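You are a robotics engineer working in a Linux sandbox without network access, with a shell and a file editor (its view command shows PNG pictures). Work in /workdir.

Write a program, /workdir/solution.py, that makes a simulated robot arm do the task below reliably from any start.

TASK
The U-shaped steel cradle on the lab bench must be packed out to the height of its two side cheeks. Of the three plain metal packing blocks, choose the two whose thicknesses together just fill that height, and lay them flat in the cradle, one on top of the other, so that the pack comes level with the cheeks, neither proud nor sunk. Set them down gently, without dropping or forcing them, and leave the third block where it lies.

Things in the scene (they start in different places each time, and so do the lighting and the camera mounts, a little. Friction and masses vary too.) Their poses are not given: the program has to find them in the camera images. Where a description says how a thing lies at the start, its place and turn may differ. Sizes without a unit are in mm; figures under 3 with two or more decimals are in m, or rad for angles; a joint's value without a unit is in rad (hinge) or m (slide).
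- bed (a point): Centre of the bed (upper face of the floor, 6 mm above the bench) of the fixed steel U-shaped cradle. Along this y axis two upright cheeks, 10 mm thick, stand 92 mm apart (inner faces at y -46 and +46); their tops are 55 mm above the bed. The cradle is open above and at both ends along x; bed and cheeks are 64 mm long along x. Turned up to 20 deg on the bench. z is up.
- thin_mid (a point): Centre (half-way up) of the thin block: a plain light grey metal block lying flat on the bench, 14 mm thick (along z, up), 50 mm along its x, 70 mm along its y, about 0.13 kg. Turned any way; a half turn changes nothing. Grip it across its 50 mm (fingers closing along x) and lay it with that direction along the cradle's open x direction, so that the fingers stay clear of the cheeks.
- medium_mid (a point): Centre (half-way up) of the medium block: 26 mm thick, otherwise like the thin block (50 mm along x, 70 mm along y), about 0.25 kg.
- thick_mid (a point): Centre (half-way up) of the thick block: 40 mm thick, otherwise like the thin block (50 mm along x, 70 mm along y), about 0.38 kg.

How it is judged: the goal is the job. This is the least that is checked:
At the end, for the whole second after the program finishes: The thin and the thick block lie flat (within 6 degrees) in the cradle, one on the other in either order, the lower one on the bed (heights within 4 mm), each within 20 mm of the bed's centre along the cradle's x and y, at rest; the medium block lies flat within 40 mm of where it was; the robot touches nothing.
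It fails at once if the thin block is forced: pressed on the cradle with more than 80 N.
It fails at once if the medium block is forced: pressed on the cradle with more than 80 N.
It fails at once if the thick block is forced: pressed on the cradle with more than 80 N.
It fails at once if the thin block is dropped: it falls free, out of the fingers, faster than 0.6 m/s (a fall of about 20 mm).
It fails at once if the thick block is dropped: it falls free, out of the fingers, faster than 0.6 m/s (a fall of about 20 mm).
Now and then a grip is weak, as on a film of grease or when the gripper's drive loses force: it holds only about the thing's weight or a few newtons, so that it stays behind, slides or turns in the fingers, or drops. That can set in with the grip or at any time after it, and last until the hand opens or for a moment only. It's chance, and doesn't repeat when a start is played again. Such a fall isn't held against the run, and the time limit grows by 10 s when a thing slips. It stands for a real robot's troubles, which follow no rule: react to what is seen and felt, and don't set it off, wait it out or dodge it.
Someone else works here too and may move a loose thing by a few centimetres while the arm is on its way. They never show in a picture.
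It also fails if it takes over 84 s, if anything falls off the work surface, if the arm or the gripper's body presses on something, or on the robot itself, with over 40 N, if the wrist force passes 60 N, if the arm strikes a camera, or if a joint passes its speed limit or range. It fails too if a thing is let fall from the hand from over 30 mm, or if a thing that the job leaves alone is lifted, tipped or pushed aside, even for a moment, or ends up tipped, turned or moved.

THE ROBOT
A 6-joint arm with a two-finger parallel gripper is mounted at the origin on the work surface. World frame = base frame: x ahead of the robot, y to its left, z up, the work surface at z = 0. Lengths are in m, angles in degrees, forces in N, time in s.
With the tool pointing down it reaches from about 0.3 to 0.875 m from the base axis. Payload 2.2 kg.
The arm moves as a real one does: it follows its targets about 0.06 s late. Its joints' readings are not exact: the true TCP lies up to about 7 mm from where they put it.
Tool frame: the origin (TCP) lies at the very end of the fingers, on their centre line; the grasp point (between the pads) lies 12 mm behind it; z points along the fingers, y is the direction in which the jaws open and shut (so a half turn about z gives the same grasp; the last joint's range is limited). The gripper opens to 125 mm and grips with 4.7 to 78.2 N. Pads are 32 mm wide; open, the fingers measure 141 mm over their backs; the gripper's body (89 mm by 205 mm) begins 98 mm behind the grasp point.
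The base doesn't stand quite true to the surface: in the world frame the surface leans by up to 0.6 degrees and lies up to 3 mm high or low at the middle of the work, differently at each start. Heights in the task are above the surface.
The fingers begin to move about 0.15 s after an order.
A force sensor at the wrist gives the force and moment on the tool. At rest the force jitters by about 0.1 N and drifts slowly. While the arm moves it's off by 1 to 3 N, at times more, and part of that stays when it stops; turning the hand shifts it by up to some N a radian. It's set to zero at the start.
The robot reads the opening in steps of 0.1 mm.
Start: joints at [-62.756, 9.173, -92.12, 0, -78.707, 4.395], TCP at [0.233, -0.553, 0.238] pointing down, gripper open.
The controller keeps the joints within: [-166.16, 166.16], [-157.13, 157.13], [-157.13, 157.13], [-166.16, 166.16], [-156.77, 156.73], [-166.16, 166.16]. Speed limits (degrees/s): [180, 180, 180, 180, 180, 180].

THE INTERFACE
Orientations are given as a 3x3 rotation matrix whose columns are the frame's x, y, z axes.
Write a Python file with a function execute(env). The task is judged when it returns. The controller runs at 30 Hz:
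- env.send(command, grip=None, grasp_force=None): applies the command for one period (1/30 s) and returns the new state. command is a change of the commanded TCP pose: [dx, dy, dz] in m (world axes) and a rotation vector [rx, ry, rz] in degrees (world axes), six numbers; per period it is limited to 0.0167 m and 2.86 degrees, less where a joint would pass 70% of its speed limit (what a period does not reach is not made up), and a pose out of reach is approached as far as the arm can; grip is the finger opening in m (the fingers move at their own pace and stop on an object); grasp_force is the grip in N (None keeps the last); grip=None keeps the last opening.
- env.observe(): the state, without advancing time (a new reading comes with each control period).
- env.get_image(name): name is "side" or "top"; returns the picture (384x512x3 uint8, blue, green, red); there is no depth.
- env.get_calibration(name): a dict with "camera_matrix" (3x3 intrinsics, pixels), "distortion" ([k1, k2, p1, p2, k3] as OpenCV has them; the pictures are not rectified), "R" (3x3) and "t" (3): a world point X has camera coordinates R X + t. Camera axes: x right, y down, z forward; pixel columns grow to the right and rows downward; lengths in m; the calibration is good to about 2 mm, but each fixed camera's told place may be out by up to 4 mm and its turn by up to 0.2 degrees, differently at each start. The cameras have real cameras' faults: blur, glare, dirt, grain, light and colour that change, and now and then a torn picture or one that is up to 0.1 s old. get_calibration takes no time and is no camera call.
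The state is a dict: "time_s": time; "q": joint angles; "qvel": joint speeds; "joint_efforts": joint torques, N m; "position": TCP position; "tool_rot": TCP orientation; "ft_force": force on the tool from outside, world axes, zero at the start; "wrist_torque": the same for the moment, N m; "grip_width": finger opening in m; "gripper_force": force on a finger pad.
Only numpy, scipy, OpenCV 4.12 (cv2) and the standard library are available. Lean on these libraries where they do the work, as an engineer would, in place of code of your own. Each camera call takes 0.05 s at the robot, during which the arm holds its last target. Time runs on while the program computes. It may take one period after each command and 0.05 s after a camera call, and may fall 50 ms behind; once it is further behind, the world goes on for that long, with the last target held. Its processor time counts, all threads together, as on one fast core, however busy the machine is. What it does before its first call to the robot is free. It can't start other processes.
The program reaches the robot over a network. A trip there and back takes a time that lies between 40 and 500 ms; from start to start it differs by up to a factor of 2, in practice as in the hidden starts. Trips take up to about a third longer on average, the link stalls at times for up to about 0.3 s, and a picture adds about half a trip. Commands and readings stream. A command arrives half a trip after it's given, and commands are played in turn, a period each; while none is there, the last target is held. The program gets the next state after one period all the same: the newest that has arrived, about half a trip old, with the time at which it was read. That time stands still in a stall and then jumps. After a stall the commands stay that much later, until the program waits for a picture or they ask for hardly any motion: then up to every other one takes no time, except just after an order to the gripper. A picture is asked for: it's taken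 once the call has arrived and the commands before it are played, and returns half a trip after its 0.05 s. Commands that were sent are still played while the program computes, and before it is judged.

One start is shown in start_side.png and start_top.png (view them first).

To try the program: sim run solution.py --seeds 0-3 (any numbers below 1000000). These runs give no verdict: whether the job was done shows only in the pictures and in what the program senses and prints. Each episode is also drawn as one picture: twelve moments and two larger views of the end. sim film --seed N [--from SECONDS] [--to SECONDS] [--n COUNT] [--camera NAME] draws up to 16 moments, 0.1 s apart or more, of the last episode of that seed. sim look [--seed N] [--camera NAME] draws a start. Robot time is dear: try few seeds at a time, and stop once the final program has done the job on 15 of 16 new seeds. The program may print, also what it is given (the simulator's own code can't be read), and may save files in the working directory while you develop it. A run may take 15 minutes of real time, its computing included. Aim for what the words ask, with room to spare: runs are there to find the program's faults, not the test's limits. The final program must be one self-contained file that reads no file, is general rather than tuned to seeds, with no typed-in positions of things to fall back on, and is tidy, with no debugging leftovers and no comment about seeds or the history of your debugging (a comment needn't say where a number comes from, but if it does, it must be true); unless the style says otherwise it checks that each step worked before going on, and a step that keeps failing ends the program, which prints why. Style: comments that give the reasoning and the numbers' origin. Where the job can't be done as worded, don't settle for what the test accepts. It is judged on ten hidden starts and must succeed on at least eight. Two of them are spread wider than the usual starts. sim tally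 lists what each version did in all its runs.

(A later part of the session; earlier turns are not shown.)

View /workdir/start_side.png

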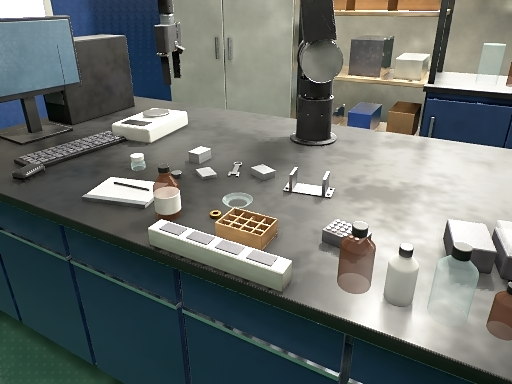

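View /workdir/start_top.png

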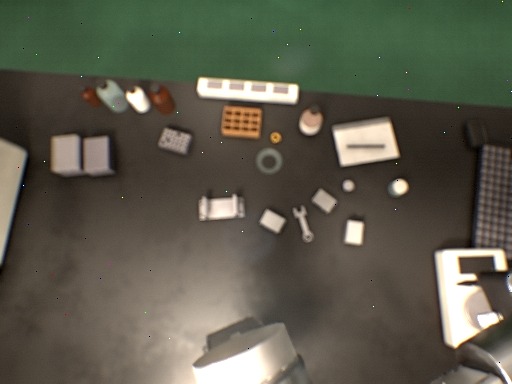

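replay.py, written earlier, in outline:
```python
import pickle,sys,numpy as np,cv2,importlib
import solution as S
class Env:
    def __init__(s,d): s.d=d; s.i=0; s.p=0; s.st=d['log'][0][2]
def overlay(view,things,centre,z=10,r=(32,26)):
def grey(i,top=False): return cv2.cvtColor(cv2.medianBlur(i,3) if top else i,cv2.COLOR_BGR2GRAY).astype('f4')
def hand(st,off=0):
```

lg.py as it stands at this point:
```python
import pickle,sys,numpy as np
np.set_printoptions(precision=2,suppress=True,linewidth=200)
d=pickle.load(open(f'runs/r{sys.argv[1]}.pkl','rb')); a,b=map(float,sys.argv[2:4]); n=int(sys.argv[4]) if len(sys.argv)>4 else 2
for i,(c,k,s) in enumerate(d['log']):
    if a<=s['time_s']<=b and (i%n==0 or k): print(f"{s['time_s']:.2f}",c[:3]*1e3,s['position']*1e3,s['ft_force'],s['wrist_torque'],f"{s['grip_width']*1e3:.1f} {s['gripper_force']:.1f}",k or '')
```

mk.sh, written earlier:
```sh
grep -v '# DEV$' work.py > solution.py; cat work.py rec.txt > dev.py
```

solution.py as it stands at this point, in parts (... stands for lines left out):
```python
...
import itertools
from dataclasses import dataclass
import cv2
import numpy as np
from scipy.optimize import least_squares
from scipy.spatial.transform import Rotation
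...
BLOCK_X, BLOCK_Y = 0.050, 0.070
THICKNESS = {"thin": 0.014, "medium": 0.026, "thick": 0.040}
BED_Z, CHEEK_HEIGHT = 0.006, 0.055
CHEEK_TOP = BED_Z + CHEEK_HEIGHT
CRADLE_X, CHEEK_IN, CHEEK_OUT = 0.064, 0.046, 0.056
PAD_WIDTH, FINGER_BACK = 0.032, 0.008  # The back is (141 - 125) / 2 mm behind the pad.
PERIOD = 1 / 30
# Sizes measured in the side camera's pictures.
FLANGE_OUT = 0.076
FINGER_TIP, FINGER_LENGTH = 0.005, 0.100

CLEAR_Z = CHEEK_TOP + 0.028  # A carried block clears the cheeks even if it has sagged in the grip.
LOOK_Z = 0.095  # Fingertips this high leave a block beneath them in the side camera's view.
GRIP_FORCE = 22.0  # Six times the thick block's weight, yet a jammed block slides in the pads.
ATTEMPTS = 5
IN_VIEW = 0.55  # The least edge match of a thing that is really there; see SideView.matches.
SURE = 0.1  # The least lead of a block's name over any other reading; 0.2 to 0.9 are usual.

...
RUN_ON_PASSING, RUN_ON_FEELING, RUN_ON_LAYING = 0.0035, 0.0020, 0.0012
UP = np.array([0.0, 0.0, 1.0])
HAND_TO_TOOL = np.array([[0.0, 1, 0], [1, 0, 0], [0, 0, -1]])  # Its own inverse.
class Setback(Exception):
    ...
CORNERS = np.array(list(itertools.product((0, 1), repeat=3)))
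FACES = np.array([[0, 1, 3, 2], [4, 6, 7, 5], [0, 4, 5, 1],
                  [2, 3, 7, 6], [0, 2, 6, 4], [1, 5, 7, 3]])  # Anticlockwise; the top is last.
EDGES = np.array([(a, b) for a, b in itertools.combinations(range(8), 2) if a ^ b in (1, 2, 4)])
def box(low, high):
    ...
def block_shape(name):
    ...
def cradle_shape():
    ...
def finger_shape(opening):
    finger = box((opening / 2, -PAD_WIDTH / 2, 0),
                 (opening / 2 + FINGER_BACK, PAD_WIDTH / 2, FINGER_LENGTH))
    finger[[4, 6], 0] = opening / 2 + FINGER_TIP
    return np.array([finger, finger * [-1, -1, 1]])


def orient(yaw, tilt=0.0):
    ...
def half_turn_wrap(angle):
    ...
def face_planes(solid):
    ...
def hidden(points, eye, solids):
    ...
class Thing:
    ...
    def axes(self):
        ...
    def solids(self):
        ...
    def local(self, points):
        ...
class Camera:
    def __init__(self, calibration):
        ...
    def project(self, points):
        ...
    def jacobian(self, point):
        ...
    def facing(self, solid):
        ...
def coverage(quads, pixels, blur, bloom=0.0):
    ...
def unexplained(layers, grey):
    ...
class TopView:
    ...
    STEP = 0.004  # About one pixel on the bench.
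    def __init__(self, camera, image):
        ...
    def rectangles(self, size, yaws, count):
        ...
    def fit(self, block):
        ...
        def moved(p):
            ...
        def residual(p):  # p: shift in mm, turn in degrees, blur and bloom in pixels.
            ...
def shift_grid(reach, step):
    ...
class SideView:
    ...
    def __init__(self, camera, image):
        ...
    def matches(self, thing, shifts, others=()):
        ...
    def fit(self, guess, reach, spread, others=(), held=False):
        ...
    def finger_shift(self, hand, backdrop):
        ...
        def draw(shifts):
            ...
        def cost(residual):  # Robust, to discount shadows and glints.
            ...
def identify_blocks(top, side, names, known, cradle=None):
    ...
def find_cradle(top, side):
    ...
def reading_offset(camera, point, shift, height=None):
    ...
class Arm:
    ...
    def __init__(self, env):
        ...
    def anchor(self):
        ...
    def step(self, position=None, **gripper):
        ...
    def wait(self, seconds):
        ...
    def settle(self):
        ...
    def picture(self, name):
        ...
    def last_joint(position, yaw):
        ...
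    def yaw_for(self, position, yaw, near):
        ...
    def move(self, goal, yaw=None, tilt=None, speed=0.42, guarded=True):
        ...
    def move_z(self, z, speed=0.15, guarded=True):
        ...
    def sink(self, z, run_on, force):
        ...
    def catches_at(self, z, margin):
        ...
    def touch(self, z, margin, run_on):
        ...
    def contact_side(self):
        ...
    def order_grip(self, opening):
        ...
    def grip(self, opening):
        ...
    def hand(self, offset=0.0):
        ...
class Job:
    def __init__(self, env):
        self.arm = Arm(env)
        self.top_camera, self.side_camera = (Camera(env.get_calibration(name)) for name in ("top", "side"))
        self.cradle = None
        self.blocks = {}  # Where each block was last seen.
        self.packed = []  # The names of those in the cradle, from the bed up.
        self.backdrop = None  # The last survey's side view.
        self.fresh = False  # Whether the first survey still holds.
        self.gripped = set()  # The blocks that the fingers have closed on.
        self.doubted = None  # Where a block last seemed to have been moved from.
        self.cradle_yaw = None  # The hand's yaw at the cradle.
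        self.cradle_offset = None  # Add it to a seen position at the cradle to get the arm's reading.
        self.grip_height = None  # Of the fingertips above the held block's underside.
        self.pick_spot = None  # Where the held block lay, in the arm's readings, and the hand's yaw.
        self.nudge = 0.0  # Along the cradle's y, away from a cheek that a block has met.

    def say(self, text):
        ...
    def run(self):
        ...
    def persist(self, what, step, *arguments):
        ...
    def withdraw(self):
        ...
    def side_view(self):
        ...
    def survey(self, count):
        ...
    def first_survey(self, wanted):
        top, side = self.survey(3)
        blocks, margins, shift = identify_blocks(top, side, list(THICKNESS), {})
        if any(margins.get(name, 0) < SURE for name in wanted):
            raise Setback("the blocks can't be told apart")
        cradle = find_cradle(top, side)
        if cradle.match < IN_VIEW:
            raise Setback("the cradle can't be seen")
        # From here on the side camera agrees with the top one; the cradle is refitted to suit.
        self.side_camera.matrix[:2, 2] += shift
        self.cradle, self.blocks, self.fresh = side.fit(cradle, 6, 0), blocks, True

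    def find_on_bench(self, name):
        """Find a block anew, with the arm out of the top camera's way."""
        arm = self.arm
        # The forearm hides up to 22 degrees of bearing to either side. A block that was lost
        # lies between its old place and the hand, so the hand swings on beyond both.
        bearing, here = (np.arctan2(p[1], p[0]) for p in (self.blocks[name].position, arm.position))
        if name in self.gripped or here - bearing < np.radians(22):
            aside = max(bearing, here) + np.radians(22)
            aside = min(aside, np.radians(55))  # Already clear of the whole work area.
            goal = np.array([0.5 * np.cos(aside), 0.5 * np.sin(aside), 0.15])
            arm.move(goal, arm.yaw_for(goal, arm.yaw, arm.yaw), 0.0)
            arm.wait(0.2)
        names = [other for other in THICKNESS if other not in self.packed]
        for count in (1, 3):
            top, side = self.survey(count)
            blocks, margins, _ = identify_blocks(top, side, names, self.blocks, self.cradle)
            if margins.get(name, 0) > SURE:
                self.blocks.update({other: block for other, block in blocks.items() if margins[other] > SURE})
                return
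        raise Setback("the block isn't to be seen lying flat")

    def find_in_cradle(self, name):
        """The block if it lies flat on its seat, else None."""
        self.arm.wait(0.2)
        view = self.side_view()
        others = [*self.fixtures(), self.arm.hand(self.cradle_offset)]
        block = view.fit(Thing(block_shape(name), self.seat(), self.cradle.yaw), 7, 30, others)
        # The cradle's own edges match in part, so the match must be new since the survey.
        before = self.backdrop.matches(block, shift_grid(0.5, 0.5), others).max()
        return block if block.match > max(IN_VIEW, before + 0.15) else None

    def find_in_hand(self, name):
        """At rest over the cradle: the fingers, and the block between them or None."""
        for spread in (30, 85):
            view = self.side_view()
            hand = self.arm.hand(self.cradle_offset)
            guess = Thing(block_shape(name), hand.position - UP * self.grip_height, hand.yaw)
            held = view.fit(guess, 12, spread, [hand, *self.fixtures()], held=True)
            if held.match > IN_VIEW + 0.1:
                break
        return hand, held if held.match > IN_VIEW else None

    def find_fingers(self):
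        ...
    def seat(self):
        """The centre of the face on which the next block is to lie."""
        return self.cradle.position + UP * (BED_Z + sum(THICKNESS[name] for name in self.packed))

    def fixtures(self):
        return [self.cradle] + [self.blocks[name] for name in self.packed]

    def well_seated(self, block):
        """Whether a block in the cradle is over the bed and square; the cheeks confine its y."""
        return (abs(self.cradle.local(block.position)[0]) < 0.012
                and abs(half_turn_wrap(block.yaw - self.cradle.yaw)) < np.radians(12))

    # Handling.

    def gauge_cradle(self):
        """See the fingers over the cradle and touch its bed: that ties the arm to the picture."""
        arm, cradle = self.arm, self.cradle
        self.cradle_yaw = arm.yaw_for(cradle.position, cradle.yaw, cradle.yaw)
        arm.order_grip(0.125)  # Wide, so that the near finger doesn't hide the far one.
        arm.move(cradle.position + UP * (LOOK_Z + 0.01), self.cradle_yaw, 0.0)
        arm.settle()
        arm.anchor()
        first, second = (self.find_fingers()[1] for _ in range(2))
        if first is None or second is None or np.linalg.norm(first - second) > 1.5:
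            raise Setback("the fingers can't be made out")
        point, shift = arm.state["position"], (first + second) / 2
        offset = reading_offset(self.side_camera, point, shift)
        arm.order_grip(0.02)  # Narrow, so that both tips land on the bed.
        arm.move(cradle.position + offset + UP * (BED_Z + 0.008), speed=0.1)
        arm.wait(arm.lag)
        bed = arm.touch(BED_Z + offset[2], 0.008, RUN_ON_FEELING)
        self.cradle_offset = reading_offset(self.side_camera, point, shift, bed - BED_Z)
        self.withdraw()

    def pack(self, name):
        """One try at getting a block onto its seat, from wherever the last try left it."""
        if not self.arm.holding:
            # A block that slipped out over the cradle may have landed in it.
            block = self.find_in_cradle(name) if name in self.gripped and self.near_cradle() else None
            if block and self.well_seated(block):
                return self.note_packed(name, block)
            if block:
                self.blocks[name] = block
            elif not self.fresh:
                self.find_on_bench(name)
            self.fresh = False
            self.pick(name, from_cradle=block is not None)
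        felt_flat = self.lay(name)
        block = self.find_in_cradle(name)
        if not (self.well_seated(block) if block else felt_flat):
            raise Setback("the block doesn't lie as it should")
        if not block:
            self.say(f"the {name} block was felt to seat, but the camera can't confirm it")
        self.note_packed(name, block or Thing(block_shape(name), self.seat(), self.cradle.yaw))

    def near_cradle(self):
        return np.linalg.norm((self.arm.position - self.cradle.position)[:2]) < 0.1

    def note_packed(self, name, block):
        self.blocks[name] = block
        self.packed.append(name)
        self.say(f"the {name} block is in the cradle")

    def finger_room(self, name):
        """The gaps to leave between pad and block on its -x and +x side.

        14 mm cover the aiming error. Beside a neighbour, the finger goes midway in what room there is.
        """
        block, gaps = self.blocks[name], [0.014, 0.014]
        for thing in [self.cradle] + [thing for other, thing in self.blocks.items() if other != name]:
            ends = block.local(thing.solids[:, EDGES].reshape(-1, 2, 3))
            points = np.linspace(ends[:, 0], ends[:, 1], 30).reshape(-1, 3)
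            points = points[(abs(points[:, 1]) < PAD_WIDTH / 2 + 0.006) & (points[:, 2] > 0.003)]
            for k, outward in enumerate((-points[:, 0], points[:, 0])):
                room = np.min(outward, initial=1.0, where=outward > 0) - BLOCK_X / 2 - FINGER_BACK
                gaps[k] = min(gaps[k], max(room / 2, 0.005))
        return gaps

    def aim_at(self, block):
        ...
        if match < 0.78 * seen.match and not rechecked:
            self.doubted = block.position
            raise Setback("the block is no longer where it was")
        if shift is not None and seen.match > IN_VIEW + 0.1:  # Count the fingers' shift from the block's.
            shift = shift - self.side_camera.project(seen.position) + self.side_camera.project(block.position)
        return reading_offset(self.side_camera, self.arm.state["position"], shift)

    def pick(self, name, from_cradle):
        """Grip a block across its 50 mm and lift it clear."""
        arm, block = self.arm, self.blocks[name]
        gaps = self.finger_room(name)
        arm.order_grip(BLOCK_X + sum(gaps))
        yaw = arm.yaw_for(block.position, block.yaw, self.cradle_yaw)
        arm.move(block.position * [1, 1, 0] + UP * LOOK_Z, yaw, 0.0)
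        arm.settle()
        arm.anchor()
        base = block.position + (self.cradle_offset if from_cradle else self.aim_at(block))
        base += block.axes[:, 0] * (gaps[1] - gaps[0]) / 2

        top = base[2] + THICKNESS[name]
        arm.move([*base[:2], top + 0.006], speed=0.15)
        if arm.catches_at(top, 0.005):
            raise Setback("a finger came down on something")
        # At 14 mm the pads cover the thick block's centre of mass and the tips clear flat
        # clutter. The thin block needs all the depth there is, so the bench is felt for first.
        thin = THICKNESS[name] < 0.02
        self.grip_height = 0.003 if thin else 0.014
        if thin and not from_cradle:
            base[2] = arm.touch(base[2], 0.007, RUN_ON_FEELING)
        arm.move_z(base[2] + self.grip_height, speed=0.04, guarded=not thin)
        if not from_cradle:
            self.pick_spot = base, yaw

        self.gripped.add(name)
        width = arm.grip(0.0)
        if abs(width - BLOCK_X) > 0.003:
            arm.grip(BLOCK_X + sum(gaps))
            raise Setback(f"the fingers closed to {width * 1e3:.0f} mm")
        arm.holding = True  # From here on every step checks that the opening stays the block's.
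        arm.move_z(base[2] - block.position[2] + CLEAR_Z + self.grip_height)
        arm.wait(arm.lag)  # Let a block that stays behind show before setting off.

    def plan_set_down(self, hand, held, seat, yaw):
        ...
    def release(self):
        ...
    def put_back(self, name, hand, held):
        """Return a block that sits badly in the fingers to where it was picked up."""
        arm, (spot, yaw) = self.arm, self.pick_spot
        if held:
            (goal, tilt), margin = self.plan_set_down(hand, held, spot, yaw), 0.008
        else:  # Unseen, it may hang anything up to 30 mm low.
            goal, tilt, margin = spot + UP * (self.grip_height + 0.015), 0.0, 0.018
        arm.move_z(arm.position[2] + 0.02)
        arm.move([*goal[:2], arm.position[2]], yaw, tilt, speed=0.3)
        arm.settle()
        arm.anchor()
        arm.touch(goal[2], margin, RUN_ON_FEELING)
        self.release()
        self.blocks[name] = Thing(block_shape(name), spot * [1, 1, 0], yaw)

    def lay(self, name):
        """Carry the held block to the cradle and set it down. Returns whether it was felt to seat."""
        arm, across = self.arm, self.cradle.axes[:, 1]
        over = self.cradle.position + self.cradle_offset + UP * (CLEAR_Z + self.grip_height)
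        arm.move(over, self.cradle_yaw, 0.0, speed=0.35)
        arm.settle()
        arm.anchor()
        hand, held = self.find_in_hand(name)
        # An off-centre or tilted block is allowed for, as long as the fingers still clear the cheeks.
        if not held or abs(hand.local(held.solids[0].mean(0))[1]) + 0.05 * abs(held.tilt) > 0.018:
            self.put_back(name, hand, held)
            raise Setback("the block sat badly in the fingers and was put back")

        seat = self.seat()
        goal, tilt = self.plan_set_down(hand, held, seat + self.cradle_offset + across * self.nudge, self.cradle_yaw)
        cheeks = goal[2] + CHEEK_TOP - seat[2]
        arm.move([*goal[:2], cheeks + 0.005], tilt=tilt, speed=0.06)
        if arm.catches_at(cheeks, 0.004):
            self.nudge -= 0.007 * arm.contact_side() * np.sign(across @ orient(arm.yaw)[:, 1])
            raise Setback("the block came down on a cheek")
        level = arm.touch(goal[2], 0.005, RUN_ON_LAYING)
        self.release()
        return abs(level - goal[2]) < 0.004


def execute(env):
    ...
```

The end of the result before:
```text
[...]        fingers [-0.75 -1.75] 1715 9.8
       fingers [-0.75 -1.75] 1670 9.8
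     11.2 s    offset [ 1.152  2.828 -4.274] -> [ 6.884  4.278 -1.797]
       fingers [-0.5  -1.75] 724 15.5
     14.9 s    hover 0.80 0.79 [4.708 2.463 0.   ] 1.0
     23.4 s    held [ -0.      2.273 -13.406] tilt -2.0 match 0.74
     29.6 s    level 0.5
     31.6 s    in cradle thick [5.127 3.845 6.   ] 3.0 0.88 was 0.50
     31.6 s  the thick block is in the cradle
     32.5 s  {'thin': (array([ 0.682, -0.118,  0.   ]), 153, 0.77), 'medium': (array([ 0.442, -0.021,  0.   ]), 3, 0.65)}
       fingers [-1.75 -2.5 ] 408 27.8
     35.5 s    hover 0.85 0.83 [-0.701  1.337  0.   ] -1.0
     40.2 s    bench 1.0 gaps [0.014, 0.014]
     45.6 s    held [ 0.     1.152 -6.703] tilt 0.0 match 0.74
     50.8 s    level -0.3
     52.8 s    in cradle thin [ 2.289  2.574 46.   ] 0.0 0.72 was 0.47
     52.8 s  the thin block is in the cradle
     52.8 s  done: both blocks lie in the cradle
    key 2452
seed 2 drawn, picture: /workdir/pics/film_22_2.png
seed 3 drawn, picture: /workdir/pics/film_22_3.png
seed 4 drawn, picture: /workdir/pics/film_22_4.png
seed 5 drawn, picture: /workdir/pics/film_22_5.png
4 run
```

```bash
cd /workdir; cat > t6.py <<'E'
from replay import *
rows=[]
for key,off in((1934,[2.625,2.655,-5.836]),(40939,[-1.174,7.32,-3.197])):
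    d,P,sc,T,V,b,c=start(key); off=np.array(off)*1e-3; ih,ic=9,10
    v=S.SideView(sc,grey(P[6][1])); h=hand(P[6][2]); sh=v.finger_shift(h,V)
    o=lambda v,l: overlay(v,l,c.position+[0,0,.075],r=(32,42))
    a=o(v,[(h,sh),(c,0)])
    v=S.SideView(sc,grey(P[ih][1])); h=hand(P[ih][2],off)
    held=v.fit(S.Thing(S.block_shape('thick'),h.position-[0,0,.014],h.yaw),8,30,[h,c],held=True)
    b2=o(v,[(h,0),(c,0),(held,0)])
    v=S.SideView(sc,grey(P[ic][1])); bl=v.fit(S.Thing(S.block_shape('thick'),c.position+[0,0,.006],c.yaw),6,20,[c])
    rows.append(np.hstack([a,b2,o(v,[(bl,0),(c,0)])]))
cv2.imwrite('v.png',np.vstack(rows))
E
python3 t6.py; python3 lg.py 1934 7.5 9.6 2;  python3 lg.py 1934 23.3 25 2
```

View /workdir/v.png

```text
7.52 [0. 0. 0.] [449.34 180.86   6.21] [-0.48 -0.41 -1.05] [-0.01  0.05  0.01] 20.0 0.0 
7.58 [0. 0. 0.] [450.25 181.37   6.79] [ 0.15 -0.13  0.1 ] [ 0.04 -0.02  0.01] 20.0 0.0 
7.65 [ 0.    0.   -0.21] [449.76 181.13   6.56] [-0.99 -0.79 -0.3 ] [-0.01  0.09 -0.  ] 20.0 0.0 
7.71 [ 0.    0.   -0.21] [449.91 181.23   6.65] [-0.61 -0.38 -0.35] [0.03 0.04 0.01] 20.0 0.0 
7.78 [ 0.    0.   -0.21] [450.36 181.42   7.04] [-0.23 -0.43 -0.  ] [ 0.03 -0.    0.01] 20.0 0.0 
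7.84 [ 0.    0.   -0.21] [450.04 181.29   6.91] [-0.76 -0.54 -0.39] [-0.    0.06  0.  ] 20.0 0.0 
7.92 [ 0.    0.   -0.21] [450.24 181.38   7.01] [-0.46 -0.36 -0.12] [0.03 0.02 0.01] 20.0 0.0 
7.98 [ 0.    0.   -0.21] [450.49 181.52   7.  ] [-0.58 -0.35 -0.2 ] [ 0.01  0.03 -0.01] 20.0 0.0 
8.04 [ 0.    0.   -0.21] [450.65 181.59   6.83] [-0.55 -0.36 -0.1 ] [-0.    0.03  0.03] 20.0 0.0 
8.09 [ 0.    0.   -0.21] [450.81 181.68   6.56] [-0.34 -0.27 -0.03] [0.02 0.02 0.01] 20.0 0.0 
8.17 [ 0.    0.   -0.21] [450.72 181.63   5.93] [-0.57 -0.43 -0.38] [0.01 0.05 0.01] 20.0 0.0 
8.23 [ 0.    0.   -0.21] [450.73 181.63   5.42] [-0.58 -0.31 -0.25] [0.02 0.03 0.01] 20.0 0.0 
8.32 [ 0.    0.   -0.21] [450.75 181.64   4.79] [-0.4  -0.46 -0.05] [ 0.02  0.03 -0.  ] 20.0 0.0 
8.38 [ 0.    0.   -0.21] [450.43 181.48   4.13] [-0.65 -0.54  0.01] [ 0.03  0.04 -0.  ] 20.0 0.0 
8.44 [ 0.    0.   -0.21] [450.28 181.4    3.64] [-0.45 -0.36 -0.21] [0.02 0.03 0.01] 20.0 0.0 
8.52 [ 0.    0.   -0.21] [450.28 181.4    3.13] [-0.33 -0.34 -0.13] [0.03 0.05 0.01] 20.0 0.0 
8.58 [ 0.    0.   -0.21] [450.28 181.4    2.7 ] [-0.41 -0.3  -0.2 ] [ 0.02  0.04 -0.01] 20.0 0.0 
8.64 [ 0.    0.   -0.21] [450.27 181.39   2.32] [-0.61 -0.23 -0.21] [0.   0.02 0.  ] 20.0 0.0 
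8.72 [ 0.    0.   -0.21] [450.25 181.38   1.83] [-0.61 -0.25 -0.33] [0.01 0.03 0.02] 20.0 0.0 
8.76 [ 0.    0.   -0.21] [450.24 181.38   1.56] [-0.52 -0.17 -0.2 ] [0.02 0.04 0.01] 20.0 0.0 
8.85 [ 0.    0.   -0.21] [450.24 181.37   0.97] [-0.52 -0.33 -0.18] [0.02 0.03 0.01] 20.0 0.0 
8.92 [ 0.    0.   -0.21] [450.24 181.37   0.55] [-0.48 -0.35 -0.21] [0.01 0.02 0.01] 20.0 0.0 
8.97 [ 0.    0.   -0.21] [450.24 181.37   0.2 ] [-0.78 -0.21  3.23] [ 0.12  0.07 -0.  ] 20.0 2.1 
9.05 [0.   0.   0.12] [450.35 181.42   0.21] [-1.91 -0.64  3.27] [-0.07  0.34  0.01] 20.0 1.4 
9.12 [0.   0.   1.38] [450.35 181.42   0.18] [-2.91 -0.77  9.09] [-0.06  0.57 -0.01] 20.0 4.7 
9.18 [0.   0.   3.79] [450.36 181.41   0.15] [-4.   -0.69 13.57] [-0.03  0.72 -0.01] 20.0 7.1 
9.24 [0.   0.   5.76] [450.37 181.42   0.15] [-4.56 -0.82 14.77] [-0.06  0.84 -0.02] 20.0 7.6 
9.31 [0.   0.   6.32] [450.37 181.42   0.16] [-3.99 -0.92 11.86] [-0.1   0.74  0.01] 20.0 6.1 
9.37 [0.   0.   6.32] [450.3  181.39   0.3 ] [ 0.61  0.52 -1.07] [ 0.08 -0.12  0.  ] 20.0 0.0 
9.44 [0.   0.   6.32] [447.18 179.72   4.39] [-1.32 -0.87 -2.6 ] [-0.03  0.06  0.01] 20.0 0.0 
9.51 [0.   0.   6.32] [446.09 179.31  14.58] [-0.83 -1.09 -1.57] [-0.01  0.14 -0.01] 20.0 0.0 
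9.57 [0.   0.   5.76] [448.01 180.22  28.51] [-0.11 -0.77  0.59] [0.01 0.01 0.01] 20.0 0.0 
23.32 [ 0.    0.   -0.13] [452.17 183.93  18.15] [-0.01 -0.18 -3.14] [0.01 0.03 0.  ] 49.9 22.0 
23.40 [ 0.    0.   -0.13] [452.17 183.93  17.83] [-0.06 -0.26 -3.24] [0.01 0.02 0.01] 49.9 22.0 
23.47 [ 0.    0.   -0.13] [452.17 183.93  17.58] [-0.22 -0.1  -3.32] [0.03 0.02 0.01] 49.9 22.0 
23.51 [ 0.    0.   -0.13] [452.17 183.93  17.42] [-0.23 -0.26 -3.32] [ 0.03  0.02 -0.  ] 49.9 22.0 
23.58 [ 0.    0.   -0.13] [452.17 183.93  17.14] [-0.2  -0.29 -3.37] [0.02 0.04 0.01] 49.9 22.0 
23.66 [ 0.    0.   -0.13] [452.17 183.93  16.85] [-0.12 -0.2  -3.19] [ 0.01  0.03 -0.  ] 49.9 22.0 
23.73 [ 0.    0.   -0.13] [452.17 183.93  16.6 ] [-0.2  -0.14 -3.25] [0.03 0.03 0.  ] 49.9 22.0 
23.80 [ 0.    0.   -0.13] [452.17 183.93  16.31] [-0.22 -0.03 -3.24] [ 0.01  0.03 -0.  ] 49.9 22.0 
23.86 [ 0.    0.   -0.13] [452.17 183.93  16.09] [-0.18  0.03 -3.28] [ 0.02  0.04 -0.01] 49.9 22.0 
23.93 [ 0.    0.   -0.13] [452.17 183.93  15.81] [-0.2  -0.16 -3.04] [0.02 0.03 0.01] 49.9 22.0 
24.00 [ 0.    0.   -0.13] [452.17 183.93  15.6 ] [-0.58  0.1  -1.49] [0.02 0.06 0.02] 49.9 22.0 
24.06 [ 0.    0.   -0.13] [452.3  183.97  15.59] [-0.76 -0.05 -0.76] [-0.04  0.12 -0.02] 49.9 22.0 
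24.12 [0. 0. 0.] [452.34 183.98  15.57] [-1.19 -0.16  0.8 ] [-0.12  0.23 -0.03] 49.9 22.0 {'grip': 0.07, 'grasp_force': 22.0}
24.20 [0. 0. 0.] [452.48 184.01  15.53] [-1.59 -0.25  3.29] [-0.24  0.34 -0.04] 49.9 22.0 
24.26 [0. 0. 0.] [452.65 184.04  15.5 ] [-2.05 -0.33  5.26] [-0.31  0.44 -0.06] 49.9 22.0 
24.32 [0. 0. 0.] [452.73 184.06  15.49] [-2.1  -0.46  6.05] [-0.39  0.49 -0.05] 49.9 22.0 
24.40 [0. 0. 0.] [452.81 184.1   15.59] [-0.66 -0.79 -0.75] [-0.23  0.07  0.  ] 49.9 22.0 
24.45 [0. 0. 0.] [452.85 184.18  15.6 ] [-0.44 -0.44 -0.46] [-0.15  0.07 -0.  ] 49.9 22.0 
24.52 [0. 0. 0.] [452.82 184.36  15.72] [-0.23  0.06  0.02] [ 0.05  0.03 -0.  ] 60.9 0.0 
24.57 [0. 0. 0.] [452.62 184.21  15.71] [-0.45 -0.11 -0.01] [0.01 0.03 0.  ] 66.9 0.0 
24.66 [0. 0. 0.] [452.33 184.1   15.81] [-0.49 -0.12 -0.14] [ 0.02  0.04 -0.  ] 69.5 0.0 
24.73 [0. 0. 0.] [452.46 184.13  16.02] [-0.29 -0.16 -0.1 ] [ 0.    0.02 -0.  ] 69.9 0.0 
24.80 [0. 0. 0.] [452.3  184.07  16.07] [-0.43 -0.24 -0.22] [ 0.01  0.04 -0.01] 70.0 0.0 
24.87 [0. 0. 0.] [452.31 184.06  16.15] [-0.32 -0.11 -0.17] [ 0.02  0.04 -0.  ] 70.0 0.0 
24.92 [0.   0.   0.58] [452.32 184.08  16.2 ] [-0.31 -0.13 -0.11] [0.02 0.03 0.01] 70.0 0.0 
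25.00 [0.   0.   2.65] [452.25 184.03  16.21] [-0.37 -0.18 -0.18] [0.02 0.03 0.01] 70.0 0.0
```

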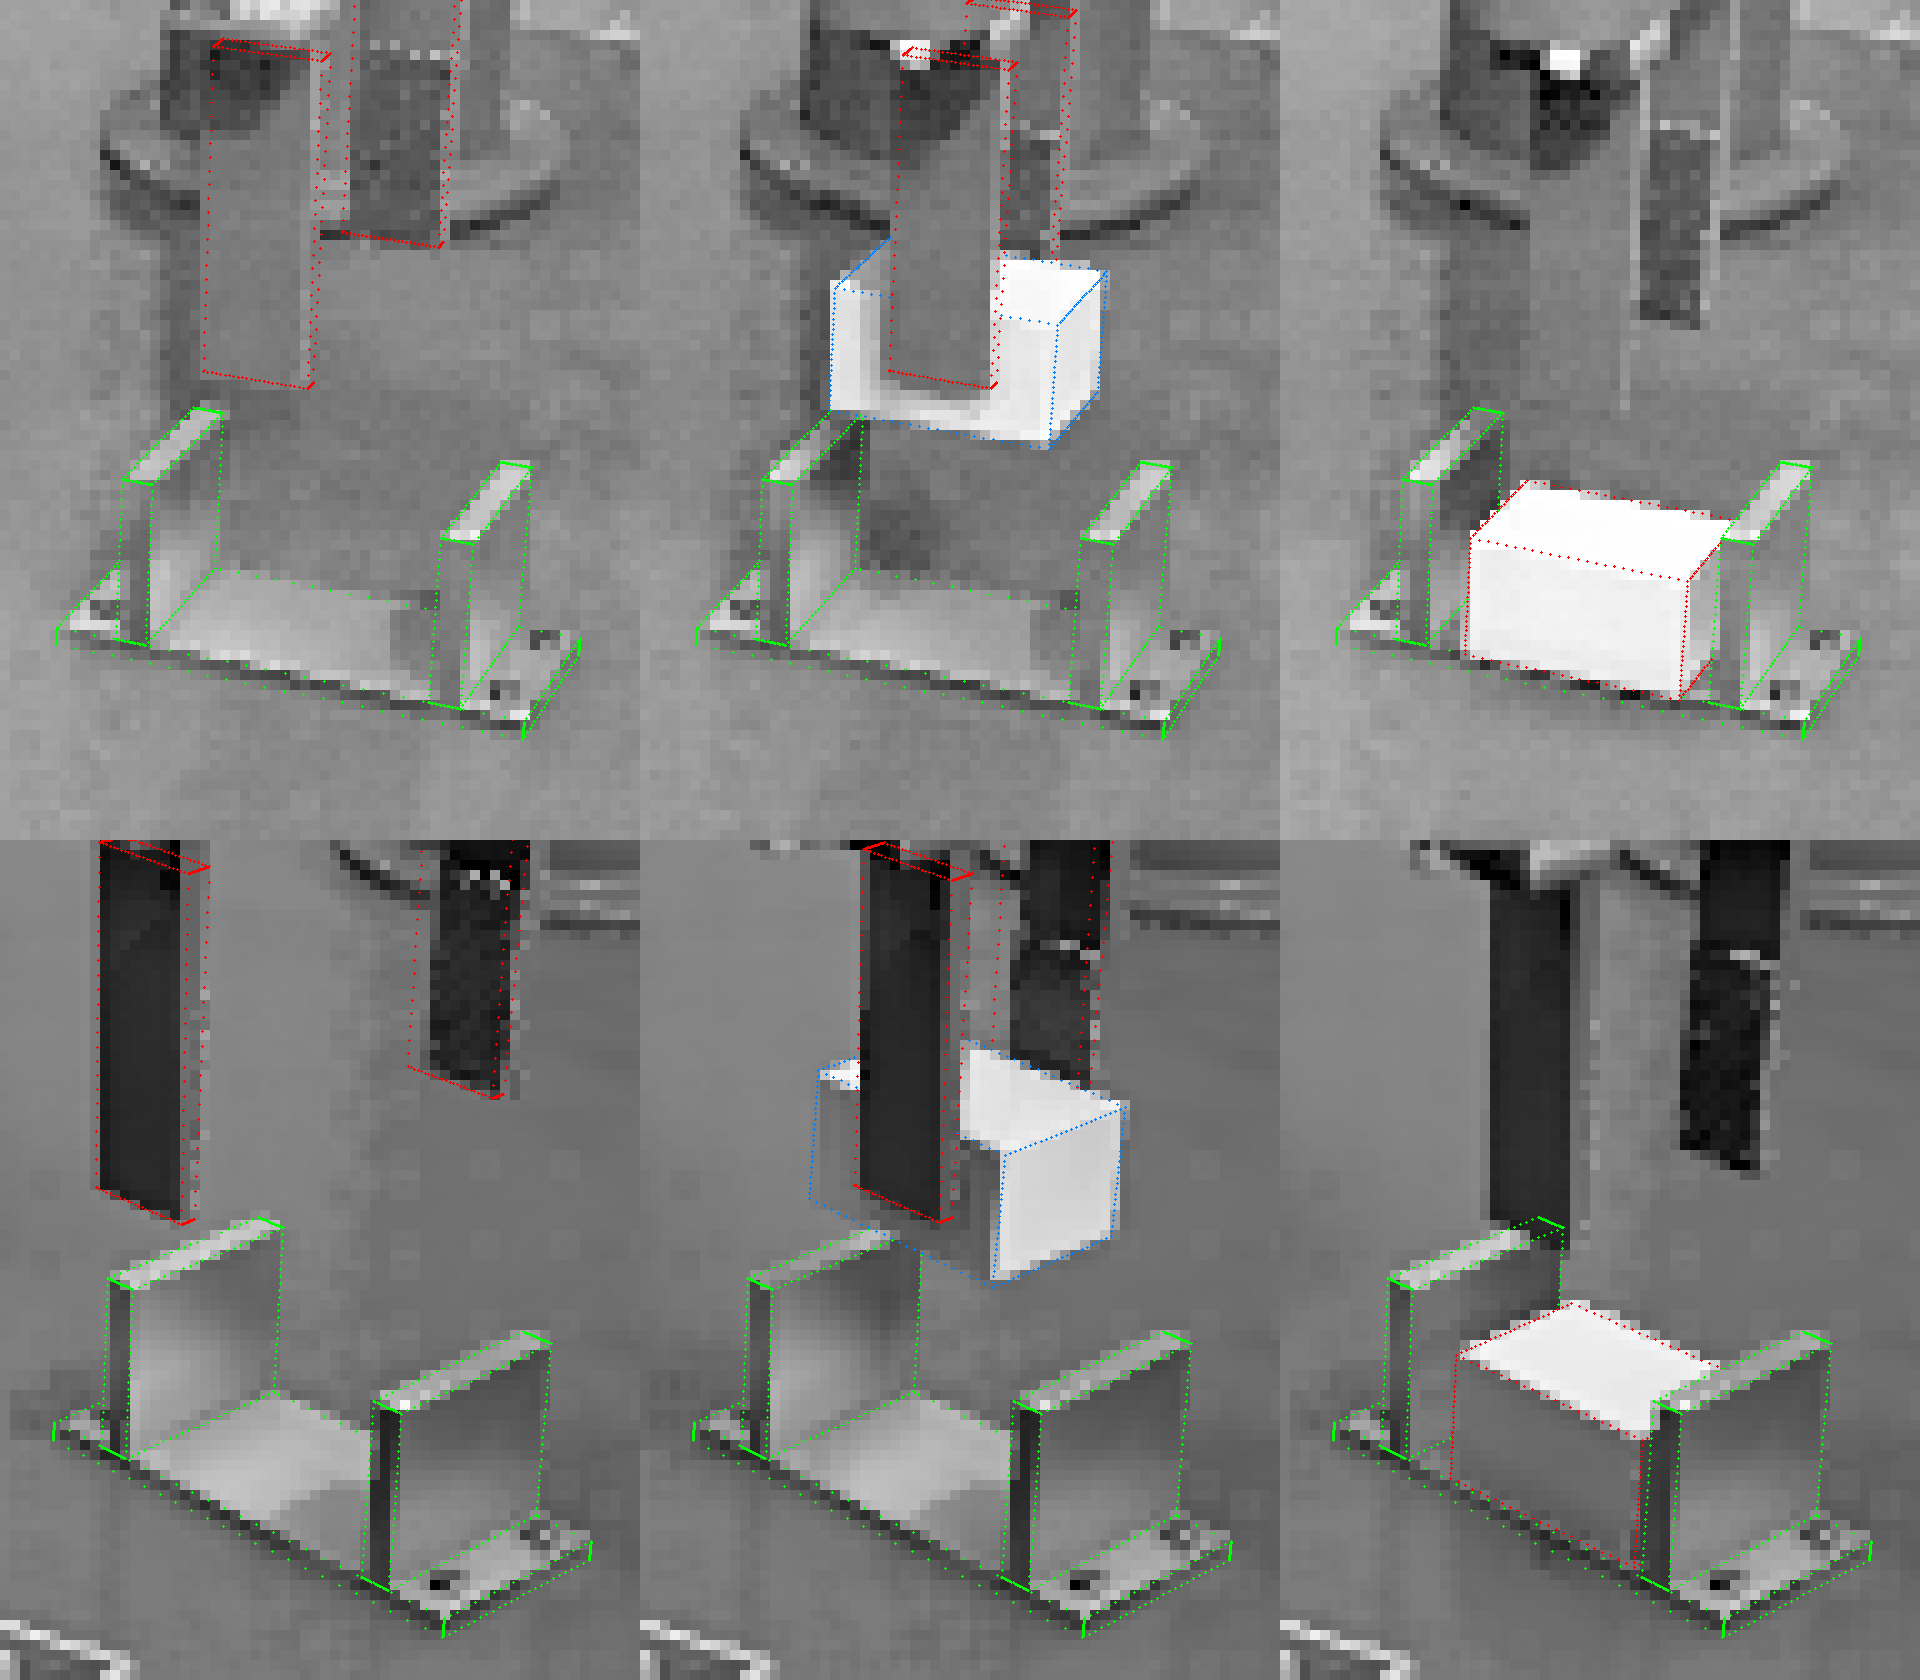

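```bash
cd /workdir; cat > p4.py <<'E'
s=open('work.py').read()
def rep(a,b):
    global s
    assert s.count(a)==1,a
    s=s.replace(a,b)
rep('''FINGER_TIP, FINGER_LENGTH = 0.005, 0.100
''','''FINGER_TIP, FINGER_LENGTH = 0.005, 0.100
TIP_UNSEEN = 0.0012  # The fingers look this much shorter than they feel.
''')
rep("box((opening / 2, -PAD_WIDTH / 2, 0),","box((opening / 2, -PAD_WIDTH / 2, TIP_UNSEEN),")
rep('''        arm.order_grip(0.125)  # Wide, so that the near finger doesn't hide the far one.
        arm.move(cradle.position + UP * (LOOK_Z + 0.01), self.cradle_yaw, 0.0)
''','''        # A finger's back can be as grey as the bench, but its pad is black. So the hand is
        # opened wide and turned 35 degrees from the camera, which shows the far pad.
        sight = self.side_camera.centre - cradle.position
        yaw = arm.yaw_for(cradle.position, np.arctan2(sight[1], sight[0]) - np.radians(35), self.cradle_yaw)
        arm.order_grip(0.125)
        arm.move(cradle.position + UP * (LOOK_Z + 0.01), yaw, 0.0)
''')
rep("UP * (BED_Z + 0.008), speed=0.1)","UP * (BED_Z + 0.008), self.cradle_yaw, speed=0.1)")
a=s.index('    def find_on_bench'); b=s.index('    def find_in_hand')
t=s[a:b]
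t=t.replace('''"""Find a block anew, with the arm out of the top camera's way."""''','''"""With the arm out of the top camera's way: the block if it lies on the bench, else None."""''')
t=t.replace("if name in self.gripped or here","if self.carried or here")
t=t.replace('''                return
        raise Setback("the block isn't to be seen lying flat")
''','''                return blocks[name]
        return None
''')
t=t[:t.index('    def find_in_cradle')]+'''    def find_in_cradle(self, name, lead):
        """The block if it lies flat on its seat, else None.

        The cradle's own edges match in part, so the block must match better, by `lead`,
        than it does in the picture of the empty seat.
        """
        self.arm.wait(0.2)
        self.seat_view = self.side_view()
        others = [*self.fixtures(), self.arm.hand(self.cradle_offset)]
        block = self.seat_view.fit(Thing(block_shape(name), self.seat(), self.cradle.yaw), 7, 30, others)
        before = self.empty_seat_view.matches(block, shift_grid(0.5, 0.5), others).max()
        self.say(f"  in cradle {name} {self.cradle.local(block.position) * 1e3} {np.degrees(block.yaw - self.cradle.yaw):.1f} {block.match:.2f} was {before:.2f}")  # DEV
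        return block if block.match > max(IN_VIEW, before + lead) else None

    def find_block(self, name):
        """Where a block is now. One that was being carried may have landed in the cradle."""
        block = self.carried and self.find_in_cradle(name, 0.25)
        block = block or self.find_on_bench(name)
        # If it isn't on the bench, less is needed to believe that it is in the cradle.
        block = block or self.carried and self.find_in_cradle(name, 0.1)
        if not block:
            raise Setback("the block isn't to be seen lying flat")
        self.blocks[name], self.carried = block, False

'''
s=s[:a]+t+s[b:]
rep('''        self.gripped = set()  # The blocks that the fingers have closed on.
''','''        self.carried = False  # Whether the block in hand or sought has been carried since it was seen.
        self.seat_view = self.empty_seat_view = None  # The cradle as last seen, and without that block.
''')
rep('''        self.cradle, self.blocks, self.fresh = side.fit(cradle, 6, 0), blocks, True
''','''        self.cradle, self.blocks = side.fit(cradle, 6, 0), blocks
        self.empty_seat_view, self.fresh = side, True
''')
a=s.index('        if not self.arm.holding:\n            # A block that slipped'); b=s.index('    def finger_room')
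s=s[:a]+'''        if not self.arm.holding:
            if not self.fresh:
                self.find_block(name)
            self.fresh = False
            if self.well_seated(self.blocks[name]):
                return self.note_packed(name)
            self.pick(name)
        felt_to_seat = self.lay(name)
        block = self.find_in_cradle(name, 0.1)
        if not (self.well_seated(block) if block else felt_to_seat):
            raise Setback("the block doesn't lie as it should")
        if not block:
            self.say(f"the {name} block was felt to seat, but the camera can't confirm it")
        self.blocks[name] = block or Thing(block_shape(name), self.seat(), self.cradle.yaw)
        self.note_packed(name)

    def note_packed(self, name):
        self.packed.append(name)
        self.empty_seat_view, self.carried = self.seat_view, False
        self.say(f"the {name} block is in the cradle")

'''+s[b:]
rep('''    def well_seated(self, block):
        """Whether a block in the cradle is over the bed and square; the cheeks confine its y."""
        return (abs(self.cradle.local(block.position)[0]) < 0.012
''','''    def in_cradle(self, block):
        return block.position[2] > BED_Z / 2

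    def well_seated(self, block):
        """Whether a block is in the cradle, over the bed and square; the cheeks confine its y."""
        return (self.in_cradle(block) and abs(self.cradle.local(block.position)[0]) < 0.012
''')
rep('''    def pick(self, name, from_cradle):
        """Grip a block across its 50 mm and lift it clear."""
        arm, block = self.arm, self.blocks[name]
''','''    def pick(self, name):
        """Grip a block across its 50 mm and lift it clear."""
        arm, block = self.arm, self.blocks[name]
        from_cradle = self.in_cradle(block)
''')
rep("        self.gripped.add(name)\n","")
rep('''        arm.move(over, self.cradle_yaw, 0.0, speed=0.35)
''','''        self.carried = True
        arm.move(over, self.cradle_yaw, 0.0, speed=0.35)
''')
rep('''        self.blocks[name] = Thing(block_shape(name), spot * [1, 1, 0], yaw)
''','''        self.blocks[name], self.carried = Thing(block_shape(name), spot * [1, 1, 0], yaw), False
''')
rep('''        self.release()
        return abs(level - goal[2]) < 0.004
''','''        felt_to_seat = abs(level - goal[2]) < 0.0045
        if felt_to_seat and not tilt:
            self.correct_depth(level, goal[2])
        self.release()
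        return felt_to_seat

    def correct_depth(self, level, expected):
        """Use the height at which the held block seated to centre it, and the next one.

        The picture only put the block on a line of sight. Where along that line it was
        shows now: a block that had to sink further was nearer the camera.
        """
        arm = self.arm
        sight = self.side_camera.centre - self.seat()
        correction = sight * [1, 1, 0] * (level - expected) / sight[2]
        self.cradle_offset = self.cradle_offset + correction
        if np.linalg.norm(correction) > 0.004:
            arm.move_z(level + 0.002, guarded=False)
            arm.move(arm.position + correction, speed=0.02)
            arm.wait(arm.lag)
            arm.touch(level, 0.002, RUN_ON_LAYING)
''')
open('work.py','w').write(s)
E
python3 p4.py; sh mk.sh; cat > t7.py <<'E'
from replay import *
# false-positive check of the in-cradle test: empty seat, hand above
for key,off,ig,ih,ic,it in((1934,[2.6,2.6,-5.8],6,9,10,14),(40939,[-1.2,7.3,-3.2],6,9,10,14),(14483,[0,4.5,-1],6,9,10,14),(2452,[6.9,4.3,-1.8],6,9,10,14),(3024,[5.9,10.6,.4],6,8,9,13),(62349,[-1.2,0,-4.9],6,11,12,16)):
    d,P,sc,T,V,b,c=start(key); off=np.array(off)*1e-3; o=[]
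    vc=S.SideView(sc,grey(P[ic][1])); th=vc.fit(S.Thing(S.block_shape('thick'),c.position+[0,0,.006],c.yaw),6,20,[c])
    for nm,z,i,ref,fx in(('thick',.006,ig,V,[c]),('thick',.006,ih,V,[c]),('thin',.046,it,vc,[c,th]),('thin',.046,it-1,vc,[c,th])):
        v=S.SideView(sc,grey(P[i][1])); ot=fx+[hand(P[i][2],off)]
        bl=v.fit(S.Thing(S.block_shape(nm),c.position+[0,0,z],c.yaw),7,30,ot)
        o.append(f'{nm} {bl.match:.2f}/{ref.matches(bl,S.shift_grid(.5,.5),ot).max():.2f} x{c.local(bl.position)[0]*1e3:.0f}')
    print(key,*o,sep=' | ')
E
python3 t7.py; sim run dev.py --seeds 6-9
```

```text
1934 | thick 0.50/0.46 x27 | thick 0.48/0.34 x-44 | thin 0.70/0.70 x41 | thin 0.73/0.70 x41
40939 | thick 0.62/0.60 x5 | thick 0.64/0.63 x4 | thin 0.72/0.74 x25 | thin 0.76/0.74 x23
14483 | thick 0.56/0.58 x5 | thick 0.53/0.65 x5 | thin 0.59/0.62 x26 | thin 0.62/0.60 x25
2452 | thick 0.54/0.53 x20 | thick 0.46/0.43 x27 | thin 0.59/0.52 x-23 | thin 0.74/0.74 x31
3024 | thick 0.67/0.65 x3 | thick 0.64/0.65 x4 | thin 0.68/0.49 x-21 | thin 0.72/0.75 x29
62349 | thick 0.63/0.63 x20 | thick 0.66/0.61 x10 | thin 0.82/0.51 x4 | thin 0.82/0.76 x32
seed 6: ran (46.07 s, 0.97 s of it while the program computed)
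  peaks (forces smoothed over 0.04 s; joint_speed as a share of its limit): {'wrist_N': 14.16, 'joint_speed': 0.36}
  printed:
      2.1 s  {'thin': (array([ 0.539, -0.236,  0.   ]), 79, 0.32), 'medium': (array([ 0.429, -0.239,  0.   ]), 13, 0.32), 'thick': (array([0.561, 0.072, 0.   ]), 87, 0.46)} [1. 0.] lag 0.33
      2.1 s  cradle [0.457 0.276 0.   ] -5.0 0.81
       fingers [ 0.25 -0.5 ] 1048 37.4
       fingers [ 0.25 -0.5 ] 956 41.6
      9.5 s    offset [ 0.657 -0.383 -1.342] -> [ 3.244  0.407 -0.267]
       fingers [-0.75 -1.  ] 444 45.4
     12.9 s    hover 0.83 0.78 [-0.378  0.659  0.   ] 0.0
     19.6 s    held [  0.     -5.611 -12.941] tilt -1.0 match 0.86
     24.7 s    level 0.4
     26.7 s    in cradle thick [7.48  4.179 6.   ] 0.0 0.78 was 0.37
     26.7 s  the thick block is in the cradle
     27.4 s  {'thin': (array([ 0.539, -0.236,  0.   ]), 79, 0.69), 'medium': (array([ 0.429, -0.239,  0.   ]), 13, 0.65)}
       fingers [-0.75 -1.  ] 1081 12.2
     30.1 s    hover 0.82 0.79 [1.735 1.417 0.   ] 2.0
     33.5 s    bench 2.0 gaps [0.014, 0.014]
     38.4 s    held [ 0.    -4.708 -3.32 ] tilt -2.0 match 0.85
     42.8 s    level -0.5
     44.6 s    in cradle thin [ 2.504  2.712 46.   ] -3.0 0.67 was 0.49
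     44.6 s  the thin block is in the cradle
     44.6 s  done: both blocks lie in the cradle
    key 11477
seed 7: ran (58.89 s, 1.0 s of it while the program computed)
  peaks (forces smoothed over 0.04 s; joint_speed as a share of its limit): {'wrist_N': 15.5, 'joint_speed': 0.35}
  printed:
      2.6 s  {'thin': (array([ 0.475, -0.216,  0.   ]), 62, 0.75), 'medium': (array([ 0.67 , -0.152,  0.   ]), -6, 0.54), 'thick': (array([ 0.419, -0.071,  0.   ]), 52, 0.72)} [-0.5  0. ] lag 0.47
      2.6 s  cradle [0.535 0.249 0.   ] -10.0 0.72
       fingers [-4.5  7. ] 249 33.5
       fingers [-4.5  7. ] 238 33.6
      7.5 s  gauging the cradle: the fingers can't be made out
       fingers [-4.  -0.5] 183 37.1
       fingers [-2.5 -0.5] 163 38.0
     13.8 s    offset [-2.344  8.162 -0.795] -> [-1.378  8.755 -0.304]
       fingers [-1.   -0.75] 659 19.2
     17.5 s    hover 0.96 0.87 [0. 0. 0.] -1.0
     25.6 s    held [-0.     5.259 -9.521] tilt -1.0 match 0.98
     30.4 s    level 4.0
     35.4 s    in cradle thick [3.873 2.226 6.   ] 0.0 0.99 was 0.56
     35.4 s  the thick block is in the cradle
     36.4 s  {'thin': (array([ 0.475, -0.216,  0.   ]), 62, 0.92), 'medium': (array([ 0.67 , -0.151,  0.   ]), -7, 0.71)}
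       fingers [-1. -1.] 546 19.2
     39.4 s    hover 0.97 0.97 [ 2.552 -0.3    0.   ] -2.0
     44.3 s    bench 0.1 gaps [0.014, 0.014]
     49.6 s    held [ 0.     3.904 -2.693] tilt 0.0 match 0.90
     55.3 s    level 0.1
     57.4 s    in cradle thin [ 4.471  1.769 46.   ] 0.0 0.70 was 0.37
     57.4 s  the thin block is in the cradle
     57.4 s  done: both blocks lie in the cradle
    key 28633
seed 8: ran (47.88 s, 1.06 s of it while the program computed)
  peaks (forces smoothed over 0.04 s; joint_speed as a share of its limit): {'wrist_N': 11.26, 'joint_speed': 0.45}; upsets: ['thin was moved 16 mm at 27.9 s']
  printed:
      1.8 s  {'thin': (array([ 0.667, -0.037,  0.   ]), 46, 0.61), 'medium': (array([ 0.409, -0.311,  0.   ]), 144, 0.49), 'thick': (array([ 0.436, -0.072,  0.   ]), 92, 0.49)} [ 0.  -0.5] lag 0.32
      1.8 s  cradle [0.469 0.257 0.   ] 12.0 0.75
       fingers [-1.75 -1.25] 780 17.2
       fingers [-1.75 -1.25] 754 17.7
      9.4 s    offset [-0.587  5.238 -2.823] -> [-2.59   4.772 -3.798]
       fingers [-1.25 -1.25] 1080 7.8
     12.6 s    hover 0.79 0.79 [-1.923 -1.195  0.   ] -1.0
     19.4 s    held [ -0.     -1.444 -14.223] tilt 0.0 match 0.89
     24.3 s    level 0.1
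     26.3 s    in cradle thick [5.495 0.058 6.   ] 5.0 0.87 was 0.44
     26.3 s  the thick block is in the cradle
     26.9 s  {'thin': (array([ 0.666, -0.037,  0.   ]), 46, 0.69), 'medium': (array([ 0.409, -0.311,  0.   ]), 144, 0.69)}
       fingers [-2.5  -1.75] 1519 10.2
     29.2 s    hover 0.74 0.35 [1.347 0.977 0.   ] 1.0
     29.2 s  packing the thin block: the block is no longer where it was
     31.0 s  {'thin': (array([ 0.676, -0.024,  0.   ]), 45, 0.6), 'medium': (array([ 0.409, -0.311,  0.   ]), 144, 0.69)}
       fingers [-2.5  -1.75] 1537 10.2
     33.2 s    hover 0.69 0.67 [1.837 3.141 0.   ] 4.0
     36.5 s    bench 1.2 gaps [0.014, 0.014]
     40.9 s    held [-0.    -0.078 -2.207] tilt 0.0 match 0.90
     44.6 s    level -0.1
     46.4 s    in cradle thin [-1.282 -1.684 46.   ] -2.0 0.81 was 0.49
     46.4 s  the thin block is in the cradle
     46.4 s  done: both blocks lie in the cradle
    key 1393
seed 9: ran (50.96 s, 0.98 s of it while the program computed)
  peaks (forces smoothed over 0.04 s; joint_speed as a share of its limit): {'wrist_N': 13.96, 'joint_speed': 0.27}; upsets: ['thin was moved 22 mm at 4.5 s']
  printed:
      2.3 s  {'thin': (array([ 0.543, -0.122,  0.   ]), -6, 0.57), 'medium': (array([ 0.635, -0.146,  0.   ]), 154, 0.52), 'thick': (array([ 0.456, -0.222,  0.   ]), 120, 0.53)} [-0.5  0.5] lag 0.39
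      2.3 s  cradle [0.628 0.152 0.   ] 12.0 0.80
       fingers [-1.75 -0.25] 1892 5.9
       fingers [-1.75 -0.25] 1970 5.5
     11.5 s    offset [-1.92   4.115 -0.486] -> [-12.123  -1.087  -5.828]
       fingers [-1.5  -0.75] 163 18.2
     14.7 s    hover 0.91 0.83 [ 0.466 -0.764  0.   ] -2.0
     22.0 s    held [ -0.     -2.127 -13.578] tilt -1.0 match 0.80
     27.5 s    level 0.8
     29.6 s    in cradle thick [4.428 0.558 6.   ] 0.0 0.81 was 0.58
     29.6 s  the thick block is in the cradle
     30.4 s  {'thin': (array([ 0.525, -0.133,  0.   ]), -5, 0.61), 'medium': (array([ 0.636, -0.147,  0.   ]), 154, 0.59)}
       fingers [-1.25 -0.25] 1098 5.0
     32.8 s    hover 0.83 0.85 [-0.868  1.425  0.   ] -2.0
     37.7 s    bench -2.4 gaps [0.014, 0.014]
     42.4 s    held [-0.    -2.085 -4.067] tilt -1.0 match 0.84
     47.5 s    level -0.8
     49.5 s    in cradle thin [ 4.188  1.92  46.   ] 3.0 0.88 was 0.50
     49.5 s  the thin block is in the cradle
     49.5 s  done: both blocks lie in the cradle
    key 36495
seed 6 drawn, picture: /workdir/pics/film_26_6.png
seed 7 drawn, picture: /workdir/pics/film_26_7.png
seed 8 drawn, picture: /workdir/pics/film_26_8.png
seed 9 drawn, picture: /workdir/pics/film_26_9.png
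4 run
```

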